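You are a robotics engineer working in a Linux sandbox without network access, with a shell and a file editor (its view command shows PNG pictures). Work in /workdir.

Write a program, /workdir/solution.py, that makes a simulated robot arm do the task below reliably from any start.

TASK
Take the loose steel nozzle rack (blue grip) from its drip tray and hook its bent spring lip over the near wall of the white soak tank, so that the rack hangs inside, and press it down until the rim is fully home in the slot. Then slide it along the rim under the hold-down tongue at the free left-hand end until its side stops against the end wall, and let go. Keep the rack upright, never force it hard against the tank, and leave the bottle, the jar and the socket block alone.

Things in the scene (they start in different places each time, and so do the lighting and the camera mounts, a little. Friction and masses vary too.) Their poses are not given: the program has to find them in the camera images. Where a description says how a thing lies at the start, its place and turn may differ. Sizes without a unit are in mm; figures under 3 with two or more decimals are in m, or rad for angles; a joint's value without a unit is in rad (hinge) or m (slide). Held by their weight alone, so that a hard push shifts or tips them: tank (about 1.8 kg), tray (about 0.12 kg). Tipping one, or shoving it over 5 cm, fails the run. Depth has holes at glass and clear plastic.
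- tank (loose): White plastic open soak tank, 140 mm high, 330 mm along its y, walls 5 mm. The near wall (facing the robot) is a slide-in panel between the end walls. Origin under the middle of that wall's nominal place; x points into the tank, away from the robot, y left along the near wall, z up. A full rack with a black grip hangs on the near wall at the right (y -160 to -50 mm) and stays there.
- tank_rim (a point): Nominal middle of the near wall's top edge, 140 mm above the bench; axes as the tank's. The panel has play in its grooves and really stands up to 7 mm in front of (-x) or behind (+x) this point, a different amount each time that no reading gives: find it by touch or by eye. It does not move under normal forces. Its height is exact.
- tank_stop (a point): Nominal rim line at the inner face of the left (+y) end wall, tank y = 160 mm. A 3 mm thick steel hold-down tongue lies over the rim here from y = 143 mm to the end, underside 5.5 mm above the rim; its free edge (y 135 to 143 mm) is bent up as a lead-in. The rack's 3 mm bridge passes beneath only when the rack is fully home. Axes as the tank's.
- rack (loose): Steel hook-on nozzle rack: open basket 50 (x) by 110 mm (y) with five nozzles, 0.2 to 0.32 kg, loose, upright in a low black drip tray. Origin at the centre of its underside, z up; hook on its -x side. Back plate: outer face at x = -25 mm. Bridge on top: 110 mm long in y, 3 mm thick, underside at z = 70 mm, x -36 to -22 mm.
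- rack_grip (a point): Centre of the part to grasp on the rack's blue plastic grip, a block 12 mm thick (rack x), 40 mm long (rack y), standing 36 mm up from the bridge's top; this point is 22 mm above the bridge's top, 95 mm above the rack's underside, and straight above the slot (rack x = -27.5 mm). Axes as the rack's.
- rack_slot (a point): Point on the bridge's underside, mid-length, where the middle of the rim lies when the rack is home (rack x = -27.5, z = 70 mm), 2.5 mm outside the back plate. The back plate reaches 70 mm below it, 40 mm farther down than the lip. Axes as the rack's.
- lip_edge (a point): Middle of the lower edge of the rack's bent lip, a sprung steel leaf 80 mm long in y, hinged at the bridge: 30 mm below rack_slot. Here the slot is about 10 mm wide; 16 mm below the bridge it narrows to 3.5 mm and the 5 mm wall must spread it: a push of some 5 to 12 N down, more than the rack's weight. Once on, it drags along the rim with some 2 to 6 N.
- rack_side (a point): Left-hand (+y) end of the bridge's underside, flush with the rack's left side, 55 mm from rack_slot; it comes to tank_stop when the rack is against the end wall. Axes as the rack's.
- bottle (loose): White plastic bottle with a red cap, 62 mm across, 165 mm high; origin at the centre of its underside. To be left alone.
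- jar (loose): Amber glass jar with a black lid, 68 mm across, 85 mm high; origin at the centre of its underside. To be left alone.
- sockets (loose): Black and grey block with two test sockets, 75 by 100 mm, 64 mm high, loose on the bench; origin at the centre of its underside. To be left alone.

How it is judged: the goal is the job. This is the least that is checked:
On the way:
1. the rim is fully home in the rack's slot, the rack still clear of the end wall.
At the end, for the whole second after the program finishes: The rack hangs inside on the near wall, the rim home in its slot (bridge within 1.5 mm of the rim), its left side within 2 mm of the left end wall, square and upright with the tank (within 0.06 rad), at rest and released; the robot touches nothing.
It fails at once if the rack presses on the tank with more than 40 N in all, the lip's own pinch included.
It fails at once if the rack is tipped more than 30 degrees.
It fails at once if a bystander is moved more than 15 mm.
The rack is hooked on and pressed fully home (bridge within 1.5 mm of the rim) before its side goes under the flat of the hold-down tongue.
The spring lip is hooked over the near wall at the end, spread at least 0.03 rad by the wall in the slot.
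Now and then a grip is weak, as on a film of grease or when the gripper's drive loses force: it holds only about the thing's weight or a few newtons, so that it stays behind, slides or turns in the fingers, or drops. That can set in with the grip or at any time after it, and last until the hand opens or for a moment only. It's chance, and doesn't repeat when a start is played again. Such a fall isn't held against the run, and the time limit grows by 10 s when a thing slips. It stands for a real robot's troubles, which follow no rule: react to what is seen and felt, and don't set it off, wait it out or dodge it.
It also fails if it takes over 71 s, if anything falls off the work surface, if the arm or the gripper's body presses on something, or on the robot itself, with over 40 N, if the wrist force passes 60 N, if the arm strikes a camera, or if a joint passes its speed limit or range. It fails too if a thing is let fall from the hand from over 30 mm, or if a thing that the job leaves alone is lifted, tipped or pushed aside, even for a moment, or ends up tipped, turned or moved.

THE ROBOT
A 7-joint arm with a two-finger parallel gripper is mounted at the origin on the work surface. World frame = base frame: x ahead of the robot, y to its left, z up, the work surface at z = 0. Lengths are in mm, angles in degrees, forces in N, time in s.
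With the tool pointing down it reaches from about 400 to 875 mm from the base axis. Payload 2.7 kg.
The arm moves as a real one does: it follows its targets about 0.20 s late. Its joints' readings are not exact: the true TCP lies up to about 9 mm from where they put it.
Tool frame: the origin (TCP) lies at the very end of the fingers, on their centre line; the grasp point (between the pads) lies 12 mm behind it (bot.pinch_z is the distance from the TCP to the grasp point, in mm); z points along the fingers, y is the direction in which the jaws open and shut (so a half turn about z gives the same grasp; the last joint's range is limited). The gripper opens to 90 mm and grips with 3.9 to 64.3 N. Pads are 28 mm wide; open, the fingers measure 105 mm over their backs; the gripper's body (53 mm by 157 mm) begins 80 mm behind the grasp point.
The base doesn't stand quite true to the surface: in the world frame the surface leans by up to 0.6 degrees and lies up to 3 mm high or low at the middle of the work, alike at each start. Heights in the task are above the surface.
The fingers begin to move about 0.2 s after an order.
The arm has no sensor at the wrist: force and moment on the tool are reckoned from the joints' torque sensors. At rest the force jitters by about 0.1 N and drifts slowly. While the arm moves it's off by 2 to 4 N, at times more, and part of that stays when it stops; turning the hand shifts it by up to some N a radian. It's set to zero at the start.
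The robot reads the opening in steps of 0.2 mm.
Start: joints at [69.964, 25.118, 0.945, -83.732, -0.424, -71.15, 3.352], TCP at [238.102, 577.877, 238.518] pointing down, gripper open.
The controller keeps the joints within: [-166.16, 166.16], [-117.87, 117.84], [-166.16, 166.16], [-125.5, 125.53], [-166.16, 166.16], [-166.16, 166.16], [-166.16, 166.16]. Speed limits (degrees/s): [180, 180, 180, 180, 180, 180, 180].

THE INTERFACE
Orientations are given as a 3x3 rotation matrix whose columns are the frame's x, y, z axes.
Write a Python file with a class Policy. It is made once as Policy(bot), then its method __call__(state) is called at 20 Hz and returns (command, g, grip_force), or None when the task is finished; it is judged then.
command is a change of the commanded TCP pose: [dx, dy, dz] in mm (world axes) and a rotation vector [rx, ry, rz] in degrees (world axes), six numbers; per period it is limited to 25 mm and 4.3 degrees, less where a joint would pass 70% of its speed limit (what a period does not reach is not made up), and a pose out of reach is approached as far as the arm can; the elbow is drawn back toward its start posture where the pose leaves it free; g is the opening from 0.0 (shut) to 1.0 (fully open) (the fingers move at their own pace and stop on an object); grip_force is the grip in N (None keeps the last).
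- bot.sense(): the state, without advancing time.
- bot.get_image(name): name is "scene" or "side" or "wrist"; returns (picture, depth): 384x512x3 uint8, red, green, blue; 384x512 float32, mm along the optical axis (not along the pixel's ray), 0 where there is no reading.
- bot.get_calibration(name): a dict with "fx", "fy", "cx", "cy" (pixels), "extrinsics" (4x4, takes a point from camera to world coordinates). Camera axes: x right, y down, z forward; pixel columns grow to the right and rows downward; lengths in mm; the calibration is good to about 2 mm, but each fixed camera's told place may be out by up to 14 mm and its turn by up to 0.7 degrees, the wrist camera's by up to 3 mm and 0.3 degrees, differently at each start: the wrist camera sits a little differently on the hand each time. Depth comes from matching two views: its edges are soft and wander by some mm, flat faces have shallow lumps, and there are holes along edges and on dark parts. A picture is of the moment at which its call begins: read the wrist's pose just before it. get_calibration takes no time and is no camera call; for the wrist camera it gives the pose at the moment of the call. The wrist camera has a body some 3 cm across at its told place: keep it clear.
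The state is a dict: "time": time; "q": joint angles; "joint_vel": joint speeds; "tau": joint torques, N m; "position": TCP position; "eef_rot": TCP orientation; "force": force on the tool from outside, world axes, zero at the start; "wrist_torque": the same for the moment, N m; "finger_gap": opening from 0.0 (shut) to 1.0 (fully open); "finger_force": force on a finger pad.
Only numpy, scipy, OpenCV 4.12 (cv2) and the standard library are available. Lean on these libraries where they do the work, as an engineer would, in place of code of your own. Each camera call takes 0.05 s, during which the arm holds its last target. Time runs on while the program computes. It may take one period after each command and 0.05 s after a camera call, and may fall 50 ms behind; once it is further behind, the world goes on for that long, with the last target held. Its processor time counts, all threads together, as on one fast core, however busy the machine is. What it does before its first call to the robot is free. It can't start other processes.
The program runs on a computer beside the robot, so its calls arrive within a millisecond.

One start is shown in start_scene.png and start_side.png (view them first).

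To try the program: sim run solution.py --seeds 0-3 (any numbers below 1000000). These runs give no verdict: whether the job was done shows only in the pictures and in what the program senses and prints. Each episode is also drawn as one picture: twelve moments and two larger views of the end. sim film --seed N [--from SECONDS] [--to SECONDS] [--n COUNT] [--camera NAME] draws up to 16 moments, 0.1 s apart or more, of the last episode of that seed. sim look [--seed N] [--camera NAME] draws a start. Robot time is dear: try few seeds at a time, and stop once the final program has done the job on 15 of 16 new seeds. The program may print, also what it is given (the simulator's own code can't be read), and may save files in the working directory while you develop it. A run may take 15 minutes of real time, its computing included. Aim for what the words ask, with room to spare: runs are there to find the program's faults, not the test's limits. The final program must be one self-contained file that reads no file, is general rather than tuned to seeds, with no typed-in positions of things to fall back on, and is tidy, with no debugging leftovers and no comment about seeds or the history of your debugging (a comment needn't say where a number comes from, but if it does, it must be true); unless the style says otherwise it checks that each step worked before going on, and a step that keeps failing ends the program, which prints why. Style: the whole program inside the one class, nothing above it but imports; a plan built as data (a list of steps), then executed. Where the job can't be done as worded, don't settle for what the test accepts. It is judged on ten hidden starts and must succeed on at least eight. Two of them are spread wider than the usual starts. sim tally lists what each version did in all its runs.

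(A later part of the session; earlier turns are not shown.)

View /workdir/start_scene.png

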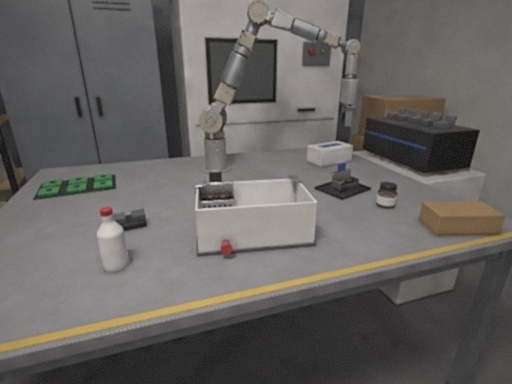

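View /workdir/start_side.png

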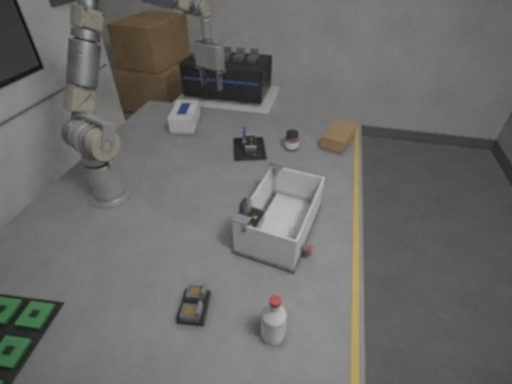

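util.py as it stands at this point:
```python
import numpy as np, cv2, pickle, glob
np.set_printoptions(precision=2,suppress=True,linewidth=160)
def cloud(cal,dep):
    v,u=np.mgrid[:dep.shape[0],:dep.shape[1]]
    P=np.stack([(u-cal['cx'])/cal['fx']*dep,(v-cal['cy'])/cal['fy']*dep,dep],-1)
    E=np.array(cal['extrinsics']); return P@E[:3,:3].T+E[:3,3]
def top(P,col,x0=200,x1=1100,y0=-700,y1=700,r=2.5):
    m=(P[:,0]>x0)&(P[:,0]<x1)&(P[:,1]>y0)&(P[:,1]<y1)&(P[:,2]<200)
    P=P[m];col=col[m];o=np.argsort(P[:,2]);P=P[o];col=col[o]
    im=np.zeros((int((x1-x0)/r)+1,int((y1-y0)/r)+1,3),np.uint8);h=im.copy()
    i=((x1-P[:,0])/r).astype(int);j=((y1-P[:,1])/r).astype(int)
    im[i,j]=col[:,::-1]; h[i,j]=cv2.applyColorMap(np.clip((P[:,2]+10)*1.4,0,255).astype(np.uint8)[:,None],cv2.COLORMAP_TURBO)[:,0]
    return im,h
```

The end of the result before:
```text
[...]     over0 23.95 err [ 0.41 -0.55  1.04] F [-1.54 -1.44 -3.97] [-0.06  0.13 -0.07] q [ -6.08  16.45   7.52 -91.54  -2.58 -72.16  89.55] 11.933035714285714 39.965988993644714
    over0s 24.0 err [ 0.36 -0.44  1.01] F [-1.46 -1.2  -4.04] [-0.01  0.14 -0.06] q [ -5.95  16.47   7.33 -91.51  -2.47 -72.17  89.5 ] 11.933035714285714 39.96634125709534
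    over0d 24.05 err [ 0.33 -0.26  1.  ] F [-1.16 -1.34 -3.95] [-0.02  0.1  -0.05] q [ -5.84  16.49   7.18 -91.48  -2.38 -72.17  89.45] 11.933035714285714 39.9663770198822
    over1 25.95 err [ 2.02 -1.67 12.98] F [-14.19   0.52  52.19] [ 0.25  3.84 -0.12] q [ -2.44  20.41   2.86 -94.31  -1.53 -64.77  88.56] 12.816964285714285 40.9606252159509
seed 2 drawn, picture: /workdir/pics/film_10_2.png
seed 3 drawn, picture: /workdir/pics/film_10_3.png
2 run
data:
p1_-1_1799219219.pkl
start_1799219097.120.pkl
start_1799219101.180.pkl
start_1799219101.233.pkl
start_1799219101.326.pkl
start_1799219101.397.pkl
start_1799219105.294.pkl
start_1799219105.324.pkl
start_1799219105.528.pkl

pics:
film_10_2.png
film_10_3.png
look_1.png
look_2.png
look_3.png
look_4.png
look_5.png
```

```bash
cd /workdir; python3 -c "
from util import *
S,L=pickle.load(open(glob.glob('data/p1_-1*')[0],'rb'))
n=['tank0','tank1','tank2','rack0','rack1','rack2','rack3','grasp','lift1','over0','over1','over0d']
im=[S[k][1][...,::-1] for k in n]
cv2.imwrite('m.png',np.vstack([np.hstack(im[i:i+3]) for i in range(0,12,3)]))"
```

View /workdir/m.png

View /workdir/pics/film_10_2.png

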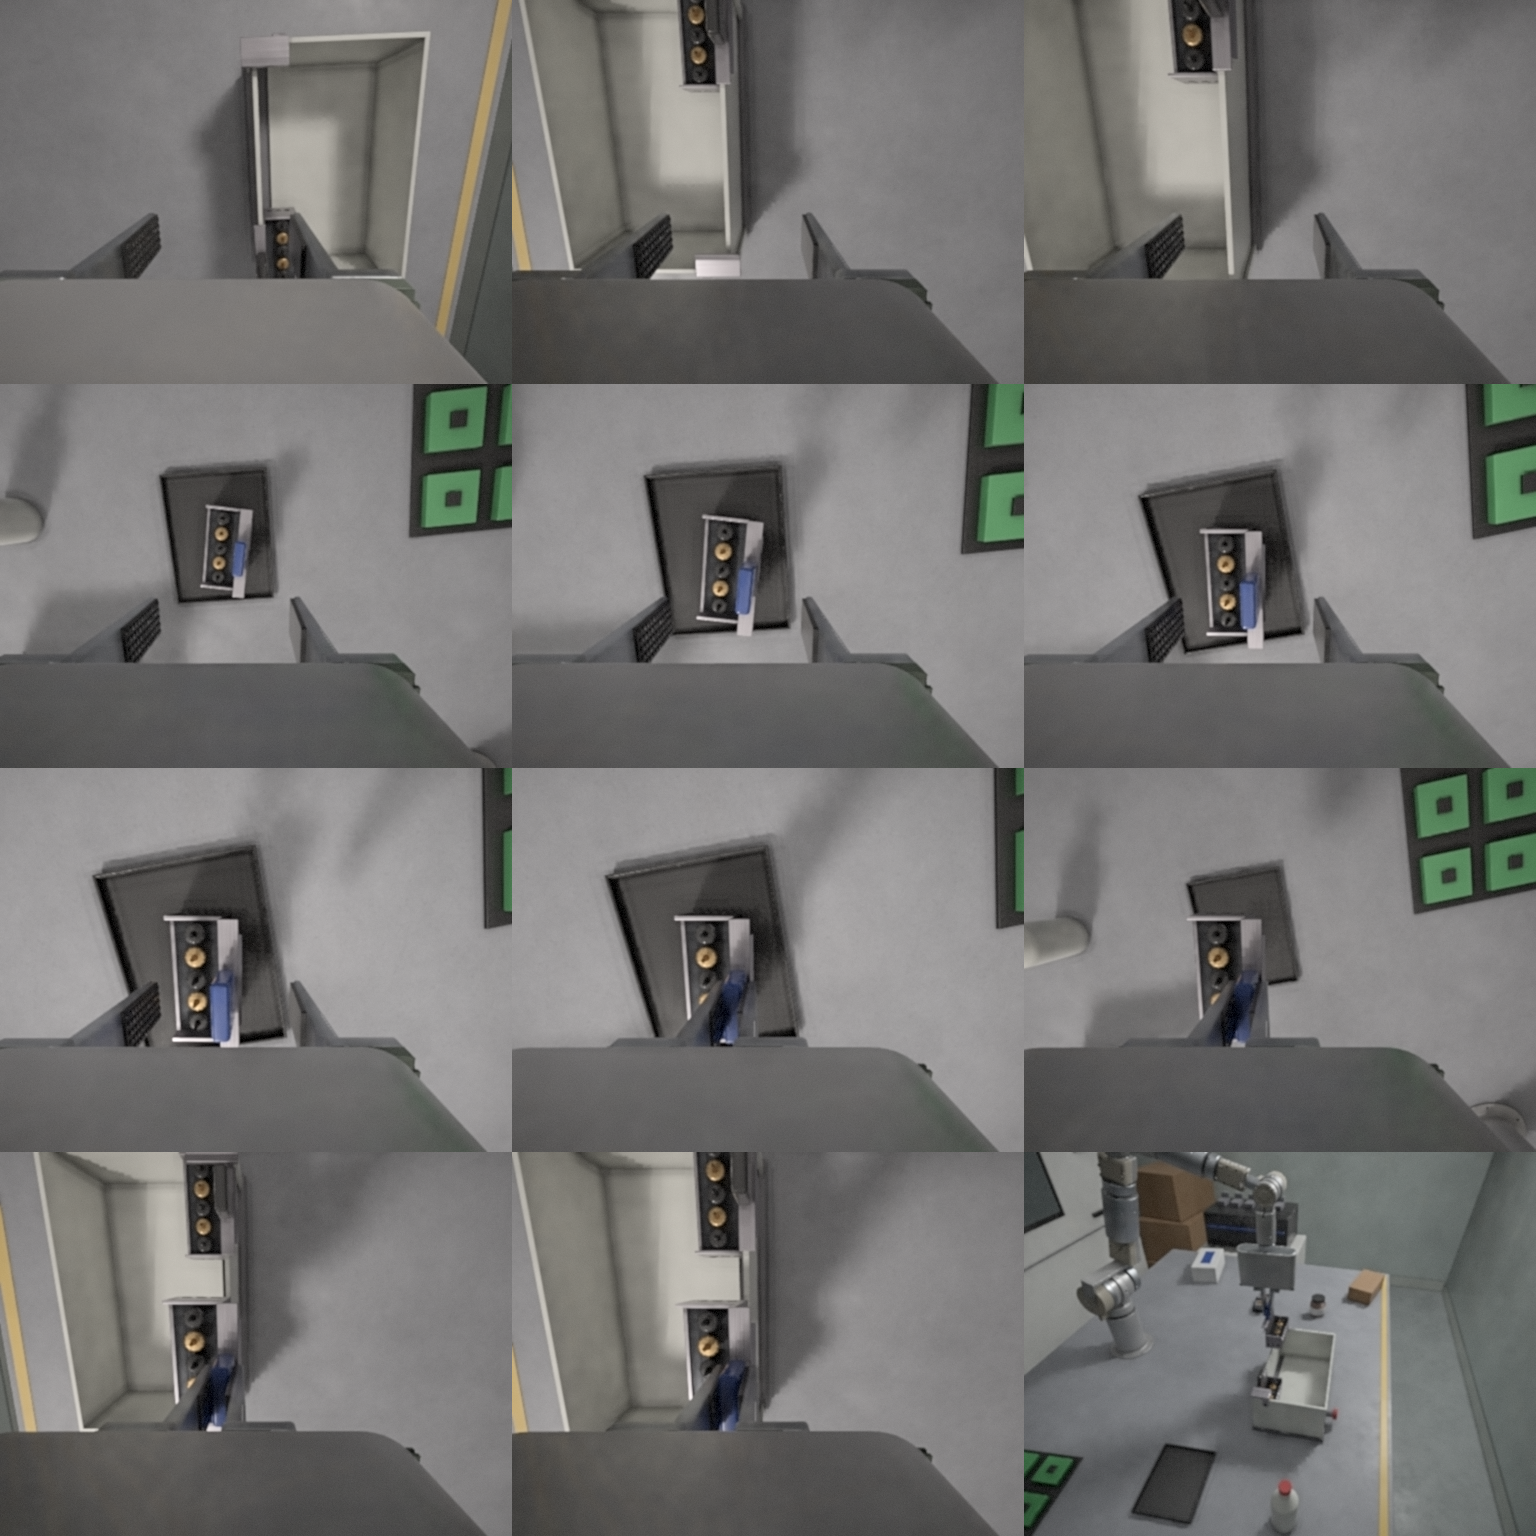

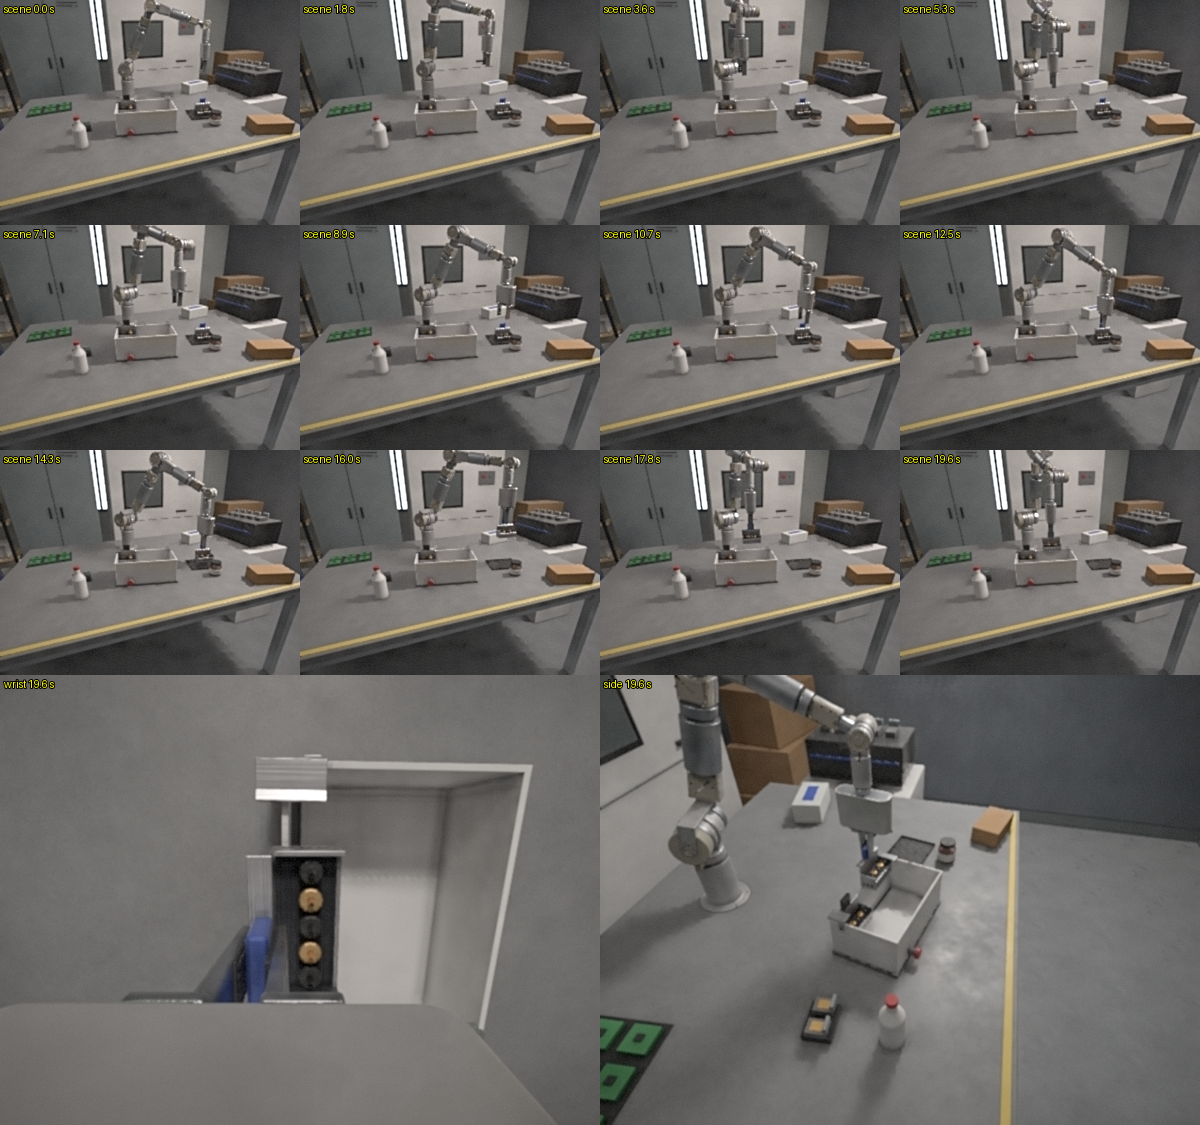

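```bash
cd /workdir; cat > t2.py <<'E'
from util import *
S,L=pickle.load(open(glob.glob('data/p1_-1*')[0],'rb'))
from scipy.spatial.transform import Rotation as Rot
T=Rot.from_euler('z',2.32,degrees=True).as_matrix();o=np.array([550.3,-82,0])
rows=[]
for k in ['tank0','tank1','tank2','over0']:
    c,r,d,st=S[k];P=(cloud(c,d)-o)@T;ok=d>0
    h=cv2.applyColorMap(np.clip((P[...,2]-100)*4,0,255).astype('u1'),cv2.COLORMAP_TURBO);h[~ok]=0
    sec=np.zeros((384,512,3),'u1');m=ok&(P[...,1]>-30)&(P[...,1]<110)
    for p,cc in zip(P[m],r[m]):
        u=int((p[0]+10)*8);v=int((160-p[2])*8)
        if 0<=u<512 and 0<=v<384: sec[v,u]=np.minimum(cc[::-1].astype(int)+60,255)
    for x in range(0,512,80): sec[::6,x]=(0,0,255);sec[x if x<384 else 0,::6]=(0,0,255)
    rows.append(np.hstack([r[...,::-1],h,sec]))
cv2.imwrite('m.png',np.vstack(rows))
for st,p,R in L[::2]:
    if 15.5<st['time']<21 or st['time']>23.5: print('%.2f'%st['time'],p,st['position']-p,st['force'],Rot.from_matrix(st['eef_rot']@R.T).as_rotvec(degrees=True),round(st['finger_gap']*90,1),round(st['finger_force'],1))
E
python3 t2.py
```

View /workdir/m.png

```text
15.60 [ 394.47 -442.61  132.18] [-2.41 -0.09 -0.19] [-1.   -2.63 -2.25] [-0.    0.14 -0.28] 89.9 0.0
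15.75 [ 394.47 -442.61  130.6 ] [-1.01  0.27  0.98] [ 0.56 -2.51 -1.92] [ 0.01  0.13 -0.14] 89.9 0.0
15.85 [ 394.47 -442.61  126.37] [ 0.01 -0.03  4.99] [ 0.29 -2.82 -1.79] [-0.06  0.06 -0.08] 89.9 0.0
15.95 [ 394.47 -442.61  120.25] [ 1.63 -1.31 10.9 ] [ 0.03 -2.87 -0.81] [-0.26 -0.15 -0.03] 89.9 0.0
16.05 [ 394.47 -442.61  113.  ] [ 2.74 -2.26 15.97] [-0.12 -3.47 -1.28] [-0.45 -0.34 -0.01] 89.9 0.0
16.15 [ 394.47 -442.61  105.36] [ 1.9  -1.34 16.81] [-1.45 -3.52 -1.15] [-0.34 -0.24 -0.01] 89.9 0.0
16.25 [ 394.47 -442.61   98.1 ] [ 1.09 -0.49 15.86] [-1.62 -2.56  0.22] [-0.22 -0.12 -0.01] 89.9 0.0
16.35 [ 394.47 -442.61   91.98] [ 0.64 -0.05 13.97] [-1.13 -3.02 -0.72] [-0.15 -0.04 -0.01] 89.9 0.0
16.45 [ 394.47 -442.61   87.76] [ 0.39  0.2  11.07] [-1.99 -2.81 -0.29] [-0.11  0.   -0.  ] 89.9 0.0
16.55 [ 394.47 -442.61   86.18] [0.22 0.35 6.99] [-2.05 -2.5  -1.98] [-0.08  0.03 -0.01] 89.9 0.0
16.65 [ 394.47 -442.61   86.18] [0.15 0.44 3.41] [-2.64 -2.03 -1.99] [-0.07  0.04 -0.  ] 89.9 0.0
16.75 [ 394.47 -442.61   86.18] [0.19 0.39 1.87] [-2.84 -2.56 -2.16] [-0.08  0.03 -0.  ] 89.9 0.0
16.85 [ 394.47 -442.61   86.18] [0.28 0.3  1.37] [-3.04 -2.5  -2.35] [-0.1   0.01 -0.  ] 89.9 0.0
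16.95 [ 394.47 -442.61   86.18] [0.27 0.3  1.03] [-3.26 -2.12 -1.98] [-0.1   0.02 -0.  ] 89.9 0.0
17.05 [ 394.47 -442.61   86.18] [0.22 0.36 0.71] [-3.05 -1.96 -1.97] [-0.08  0.03 -0.  ] 89.9 0.0
17.20 [ 394.47 -442.61   86.18] [0.14 0.44 0.38] [-2.56 -1.69 -1.6 ] [-0.06  0.05 -0.  ] 89.9 0.0
17.30 [ 394.47 -442.61   86.18] [0.07 0.47 0.16] [-2.48 -1.82 -1.53] [-0.05  0.07 -0.  ] 89.9 0.0
17.40 [ 394.47 -442.61   86.18] [ 0.04  0.53 -0.04] [-2.89 -1.53 -1.44] [-0.04  0.08 -0.  ] 82.6 0.0
17.50 [ 394.47 -442.61   86.18] [-0.02  0.58 -0.25] [-2.68 -1.58 -1.51] [-0.02  0.1   0.  ] 71.2 0.0
17.60 [ 394.47 -442.61   86.18] [-0.06  0.63 -0.47] [-2.46 -1.54 -1.44] [-0.01  0.11 -0.  ] 59.0 0.0
17.70 [ 394.47 -442.61   86.18] [-0.11  0.66 -0.68] [-2.38 -1.4  -1.46] [ 0.    0.13 -0.  ] 47.1 0.0
17.80 [ 394.47 -442.61   86.18] [-0.15  0.7  -0.87] [-2.34 -1.4  -1.28] [0.02 0.14 0.  ] 34.9 0.0
17.90 [ 394.47 -442.61   86.18] [-0.2   0.75 -1.06] [-2.19 -1.38 -1.38] [ 0.03  0.16 -0.  ] 23.0 0.0
18.00 [ 394.47 -442.61   86.18] [-0.15  0.78 -0.95] [-1.84 -2.78 -3.56] [ 0.03  0.14 -0.02] 11.9 40.0
18.10 [ 394.47 -442.61   86.18] [-0.3   1.02 -0.73] [-2.3  -1.43 -4.14] [ 0.03  0.14 -0.  ] 11.9 40.0
18.20 [ 394.47 -442.61   86.18] [-0.17  0.86 -0.16] [-1.46 -2.23 -4.06] [-0.01  0.1  -0.  ] 11.9 40.0
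18.30 [ 394.47 -442.61   86.18] [-0.02  0.64  0.36] [-1.08 -2.09 -4.04] [-0.05  0.06 -0.  ] 11.9 40.0
18.40 [ 394.47 -442.61   86.18] [0.13 0.45 0.72] [-0.92 -2.55 -4.01] [-0.07  0.04 -0.  ] 11.9 40.0
18.50 [ 394.47 -442.61   86.18] [0.24 0.34 0.91] [-0.79 -2.81 -4.25] [-0.09  0.02 -0.  ] 11.9 40.0
18.60 [ 394.47 -442.61   86.18] [0.36 0.25 1.07] [-0.77 -2.63 -4.31] [-0.1   0.01 -0.  ] 11.9 40.0
18.75 [ 394.47 -442.61   88.4 ] [ 0.18  0.44 -1.43] [-0.93 -2.29 -4.5 ] [-0.1   0.01 -0.  ] 11.9 40.0
18.85 [ 394.47 -442.61   93.96] [ 0.37  0.18 -6.21] [-0.65 -1.87 -4.69] [-0.16 -0.04 -0.  ] 11.9 40.0
18.95 [ 394.47 -442.61  101.18] [ -0.08   0.6  -10.99] [-0.02 -2.52 -5.28] [-0.16 -0.04 -0.  ] 11.9 40.0
19.05 [ 394.47 -442.61  108.4 ] [ -1.99   2.54 -13.89] [-0.93 -2.23 -5.34] [ 0.08  0.19 -0.01] 11.9 40.0
19.15 [ 394.47 -442.61  113.96] [ -1.44   1.94 -12.33] [-1.71 -2.36 -4.95] [ 0.03  0.14 -0.01] 11.9 40.0
19.25 [ 394.47 -442.61  116.18] [-0.32  0.87 -7.27] [-2.19 -2.8  -3.44] [-0.09  0.03 -0.  ] 11.9 40.0
19.35 [ 394.47 -442.61  116.18] [ 0.15  0.41 -2.44] [-1.76 -2.73 -2.95] [-0.14 -0.02 -0.  ] 11.9 40.0
19.45 [ 394.47 -442.61  116.18] [ 0.21  0.37 -0.37] [-1.77 -2.91 -3.39] [-0.13 -0.01 -0.  ] 11.9 40.0
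19.55 [ 394.47 -442.61  116.18] [0.11 0.49 0.22] [-1.59 -3.23 -3.9 ] [-0.09  0.02 -0.  ] 11.9 40.0
19.65 [ 394.47 -442.61  116.18] [0.1  0.5  0.44] [-1.49 -3.35 -3.93] [-0.08  0.03 -0.  ] 11.9 40.0
19.75 [ 394.47 -442.61  116.18] [0.12 0.45 0.56] [-1.52 -3.17 -3.81] [-0.08  0.03 -0.  ] 11.9 40.0
19.90 [ 394.47 -442.61  122.3 ] [ 0.09  0.5  -5.29] [-1.07 -3.09 -3.79] [-0.07  0.04 -0.  ] 11.9 40.0
20.00 [ 394.47 -442.61  138.58] [ -0.27   0.9  -18.93] [-1.36 -1.79 -3.98] [-0.   0.1 -0. ] 11.9 40.0
20.10 [ 394.47 -442.61  161.9 ] [ -0.33   0.96 -32.89] [-1.82 -3.08 -6.61] [ 0.03  0.14 -0.01] 11.9 40.0
20.20 [ 394.47 -442.61  189.13] [ -0.03   0.65 -43.15] [-2.24 -3.58 -4.78] [ 0.    0.11 -0.  ] 11.9 40.0
20.30 [ 394.47 -442.61  217.14] [  0.3    0.33 -48.65] [-3.07 -1.37 -6.35] [-0.03  0.07 -0.  ] 11.9 40.0
20.40 [ 394.47 -442.61  242.8 ] [  0.6    0.   -48.55] [-1.46 -1.4  -5.68] [-0.08  0.03 -0.  ] 11.9 40.0
20.50 [ 394.47 -442.61  262.99] [  0.88  -0.28 -42.53] [-0.37 -1.84 -5.86] [-0.14 -0.03  0.  ] 11.9 40.0
20.60 [ 394.47 -442.61  274.58] [  1.01  -0.45 -30.51] [-0.28 -2.51 -4.45] [-0.2  -0.09  0.  ] 11.9 40.0
20.70 [ 394.47 -442.61  276.18] [  1.07  -0.59 -14.2 ] [-2.17 -2.24 -3.31] [-0.27 -0.15  0.  ] 11.9 40.0
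20.80 [ 394.47 -442.61  276.18] [ 0.92 -0.38 -4.53] [-1.68 -2.56 -4.6 ] [-0.26 -0.15  0.  ] 11.9 40.0
20.90 [ 394.47 -442.61  276.18] [ 0.41  0.19 -1.38] [-1.   -2.46 -5.23] [-0.15 -0.05 -0.  ] 11.9 40.0
23.55 [563.48 -36.39 270.  ] [-1.68 -2.91  1.14] [-1.08 -2.41 -5.45] [-0.07 -0.07  0.09] 11.9 40.0
23.65 [563.48 -36.39 270.  ] [-0.01  1.67  0.78] [-0.15 -2.18 -5.31] [-0.04 -0.03  0.36] 11.9 40.0
23.75 [563.48 -36.39 270.  ] [0.61 2.68 0.78] [-0.94 -1.44 -5.01] [-0.1  -0.02  0.42] 11.9 40.0
23.85 [563.48 -36.39 270.  ] [0.49 0.85 0.91] [-1.66 -1.52 -4.25] [-0.23 -0.01  0.22] 11.9 40.0
23.95 [563.48 -36.39 270.  ] [ 0.41 -0.55  1.04] [-1.54 -1.44 -3.97] [-0.33 -0.01  0.06] 11.9 40.0
24.20 [563.63 -36.38 268.9 ] [0.12 0.03 2.03] [-1.54 -1.19 -4.02] [-0.17 -0.   -0.  ] 11.9 40.0
24.30 [564.07 -36.36 265.85] [-0.53  0.18  4.63] [-1.74 -0.84 -3.82] [-0.14  0.05  0.  ] 11.9 40.0
24.40 [564.74 -36.34 261.17] [-1.52  0.15  8.14] [-1.73 -0.77 -3.54] [-0.13  0.18 -0.  ] 11.9 40.0
24.50 [565.59 -36.3  255.21] [-0.05  0.14 12.07] [-1.16 -1.72 -3.78] [-0.12 -0.07 -0.01] 11.9 40.0
24.60 [566.57 -36.26 248.31] [ 1.    0.16 14.91] [-0.64 -1.92 -2.63] [-0.11 -0.26 -0.01] 11.9 40.0
24.70 [567.64 -36.22 240.81] [-0.21  0.23 15.37] [-1.18 -2.29 -3.49] [-0.1  -0.14 -0.01] 11.9 40.0
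24.80 [568.75 -36.17 233.06] [-1.07  0.26 15.44] [-1.29 -2.37 -5.14] [-0.1  -0.05 -0.01] 11.9 40.0
24.90 [569.84 -36.13 225.39] [-1.42  0.28 15.39] [-1.4  -1.73 -4.32] [-0.1  -0.01 -0.  ] 11.9 40.0
25.00 [570.88 -36.09 218.15] [-1.54  0.29 14.89] [-1.36 -0.6  -4.24] [-0.1  0.  -0. ] 11.9 40.0
25.10 [571.8  -36.05 211.68] [-1.51  0.3  13.84] [-1.91 -0.32 -3.61] [-0.1   0.01 -0.  ] 11.9 40.0
25.20 [572.57 -36.02 206.31] [-1.07  0.04 15.72] [-8.76  2.59 40.73] [-0.14 -0.08 -0.02] 11.9 40.1
25.30 [573.12 -36.   202.4 ] [ 1.23 -0.03 18.97] [-9.34  1.72 44.58] [-0.21 -0.54  0.02] 12.4 40.2
25.40 [573.43 -35.98 200.28] [ 3.49 -0.38 19.14] [-10.9    1.67  48.8 ] [-0.27 -0.84  0.03] 13.0 40.9
25.50 [573.47 -35.98 200.  ] [ 4.17 -0.83 16.99] [-11.78   1.27  50.3 ] [-0.32 -0.88  0.04] 13.3 41.3
25.60 [573.47 -35.98 200.  ] [ 3.4  -1.3  14.85] [-12.96   0.46  48.7 ] [-0.38 -0.73  0.04] 13.3 41.1
25.70 [573.47 -35.98 200.  ] [ 2.67 -1.54 13.62] [-13.59  -0.07  50.05] [-0.38 -0.62  0.01] 13.0 41.1
25.80 [573.47 -35.98 200.  ] [ 2.34 -1.63 13.19] [-14.32   0.59  52.29] [-0.38 -0.57  0.  ] 13.0 41.0
25.90 [573.47 -35.98 200.  ] [ 2.14 -1.66 13.09] [-14.14   0.31  52.92] [-0.38 -0.55  0.01] 13.0 41.0
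```

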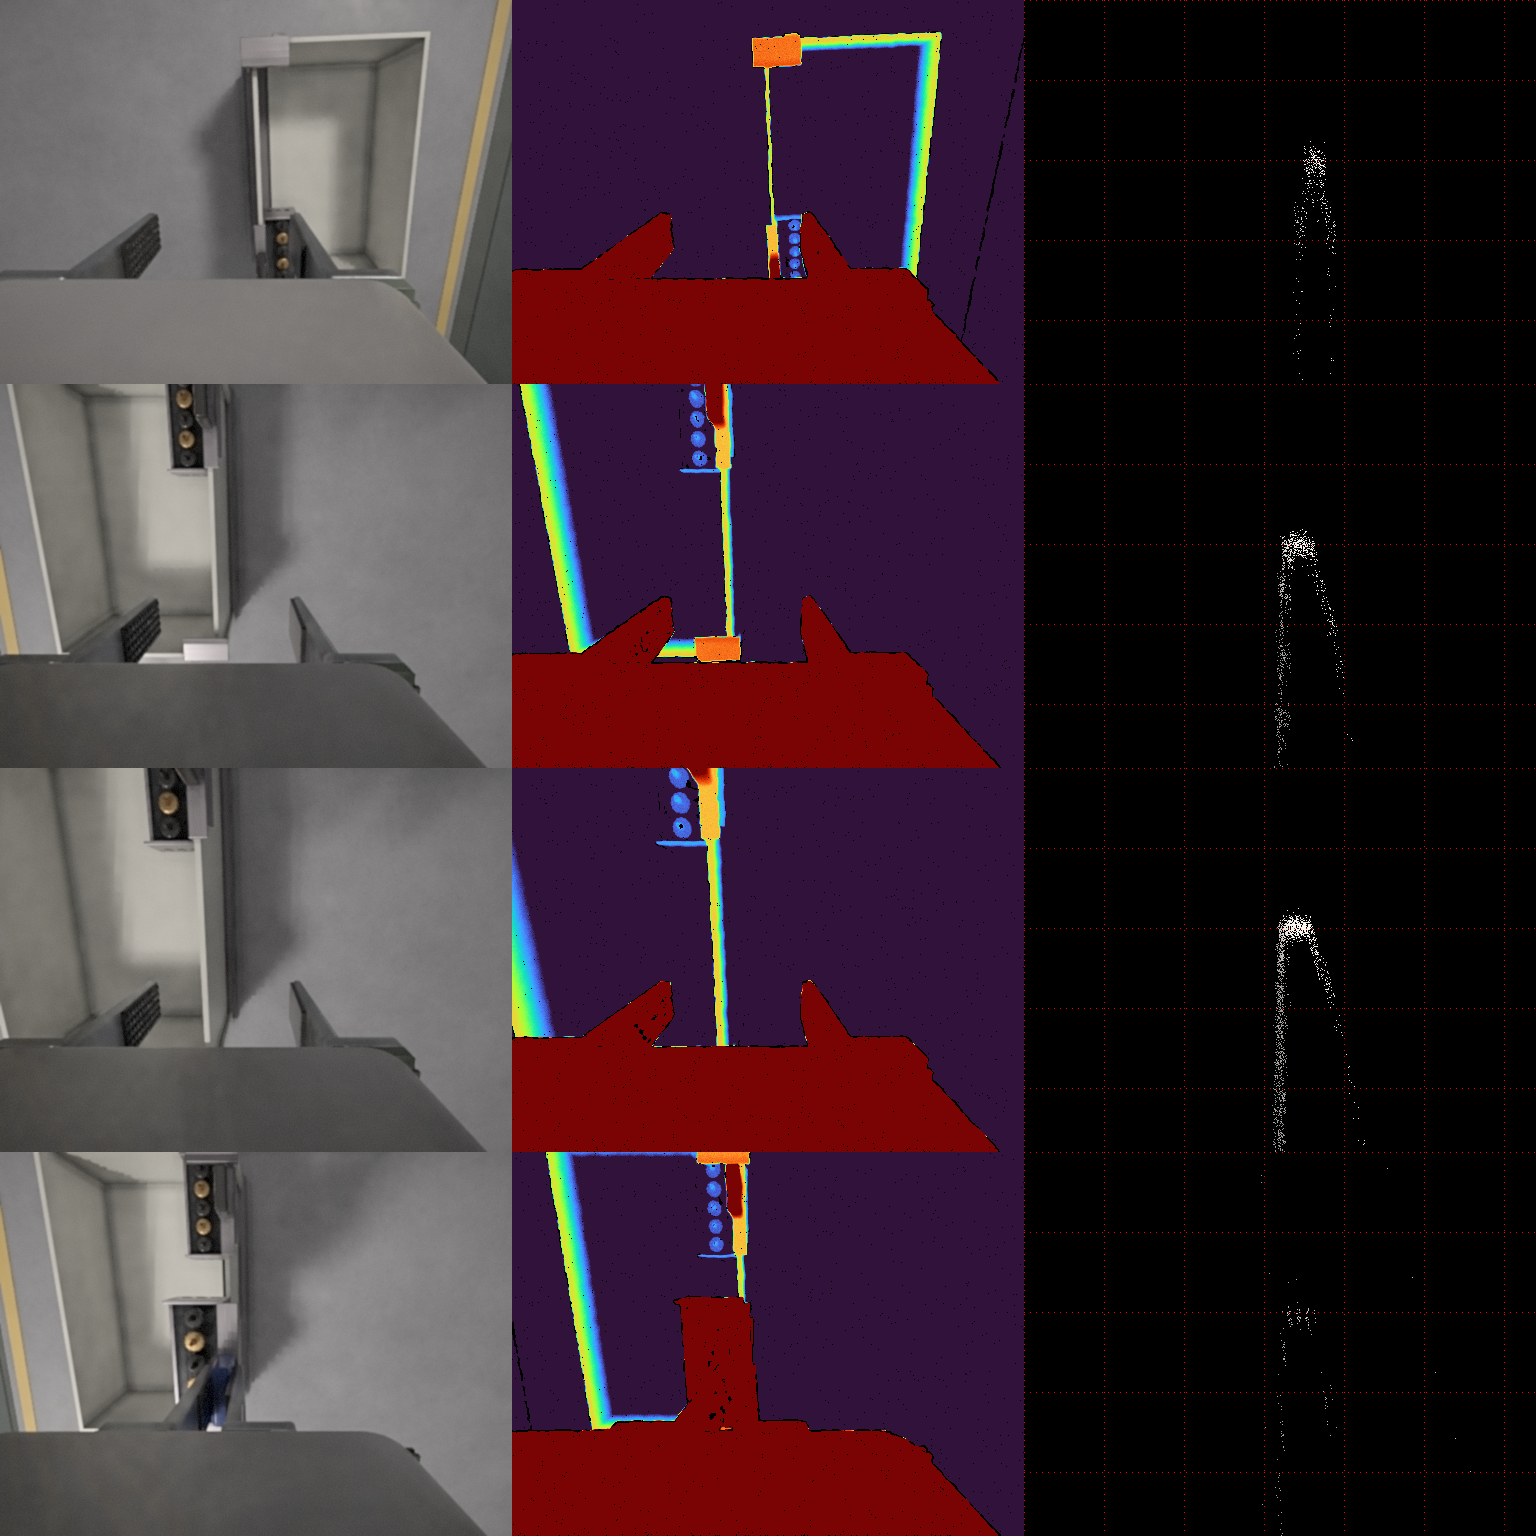

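```bash
cd /workdir; cat > t3.py <<'E'
from util import *
S,L=pickle.load(open(glob.glob('data/p1_-1*')[0],'rb'))
from scipy.spatial.transform import Rotation as Rot
rows=[]
for k in ['rack2','rack3','lift1']:
    c,r,d,st=S[k];P=cloud(c,d);ok=d>0
    if k=='lift1':
        R0=S['grasp'][3]['eef_rot'];P=(P-st['position'])@st['eef_rot']@R0.T+S['grasp'][3]['position']
    T=Rot.from_euler('z',-5.96,degrees=True).as_matrix()
    P=(P-[394.5,-442.6,112.2-109])@T+[-27.5,0,0]
    m=ok&(abs(P[...,0]+10)<50)&(abs(P[...,1])<65)&(P[...,2]<125)&(P[...,2]>-8)
    Q=P[m];C=np.clip(r[m][:,::-1].astype(int)*1.3+30,0,255)
    def pl(a,b,ra,rb,col):
        im=np.zeros(((rb[1]-rb[0])*4,(ra[1]-ra[0])*4,3),'u1')
        for v in range(ra[0],ra[1],10): im[::4,(v-ra[0])*4]=(0,0,200) if v else (0,255,0)
        for v in range(rb[0],rb[1],10): im[(rb[1]-v)*4-1,::4]=(0,0,200) if v else (0,255,0)
        u=((Q[:,a]-ra[0])*4).astype(int);v=((rb[1]-Q[:,b])*4).astype(int);g=(u>=0)&(u<im.shape[1]-1)&(v>=0)&(v<im.shape[0]-1)
        for du in (0,1):
          for dv in (0,1): im[v[g]+dv,u[g]+du]=col[g]
        return im
    H=cv2.applyColorMap(np.clip(Q[:,2]*2.2,0,255).astype('u1')[:,None],cv2.COLORMAP_TURBO)[:,0]
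    rows.append(np.hstack([pl(0,1,(-60,40),(-70,60),C),pl(0,1,(-60,40),(-70,60),H),pl(0,2,(-60,40),(-10,120),C),pl(1,2,(-70,70),(-10,120),C)]))
cv2.imwrite('m.png',np.vstack(rows))
E
python3 t3.py
```

View /workdir/m.png

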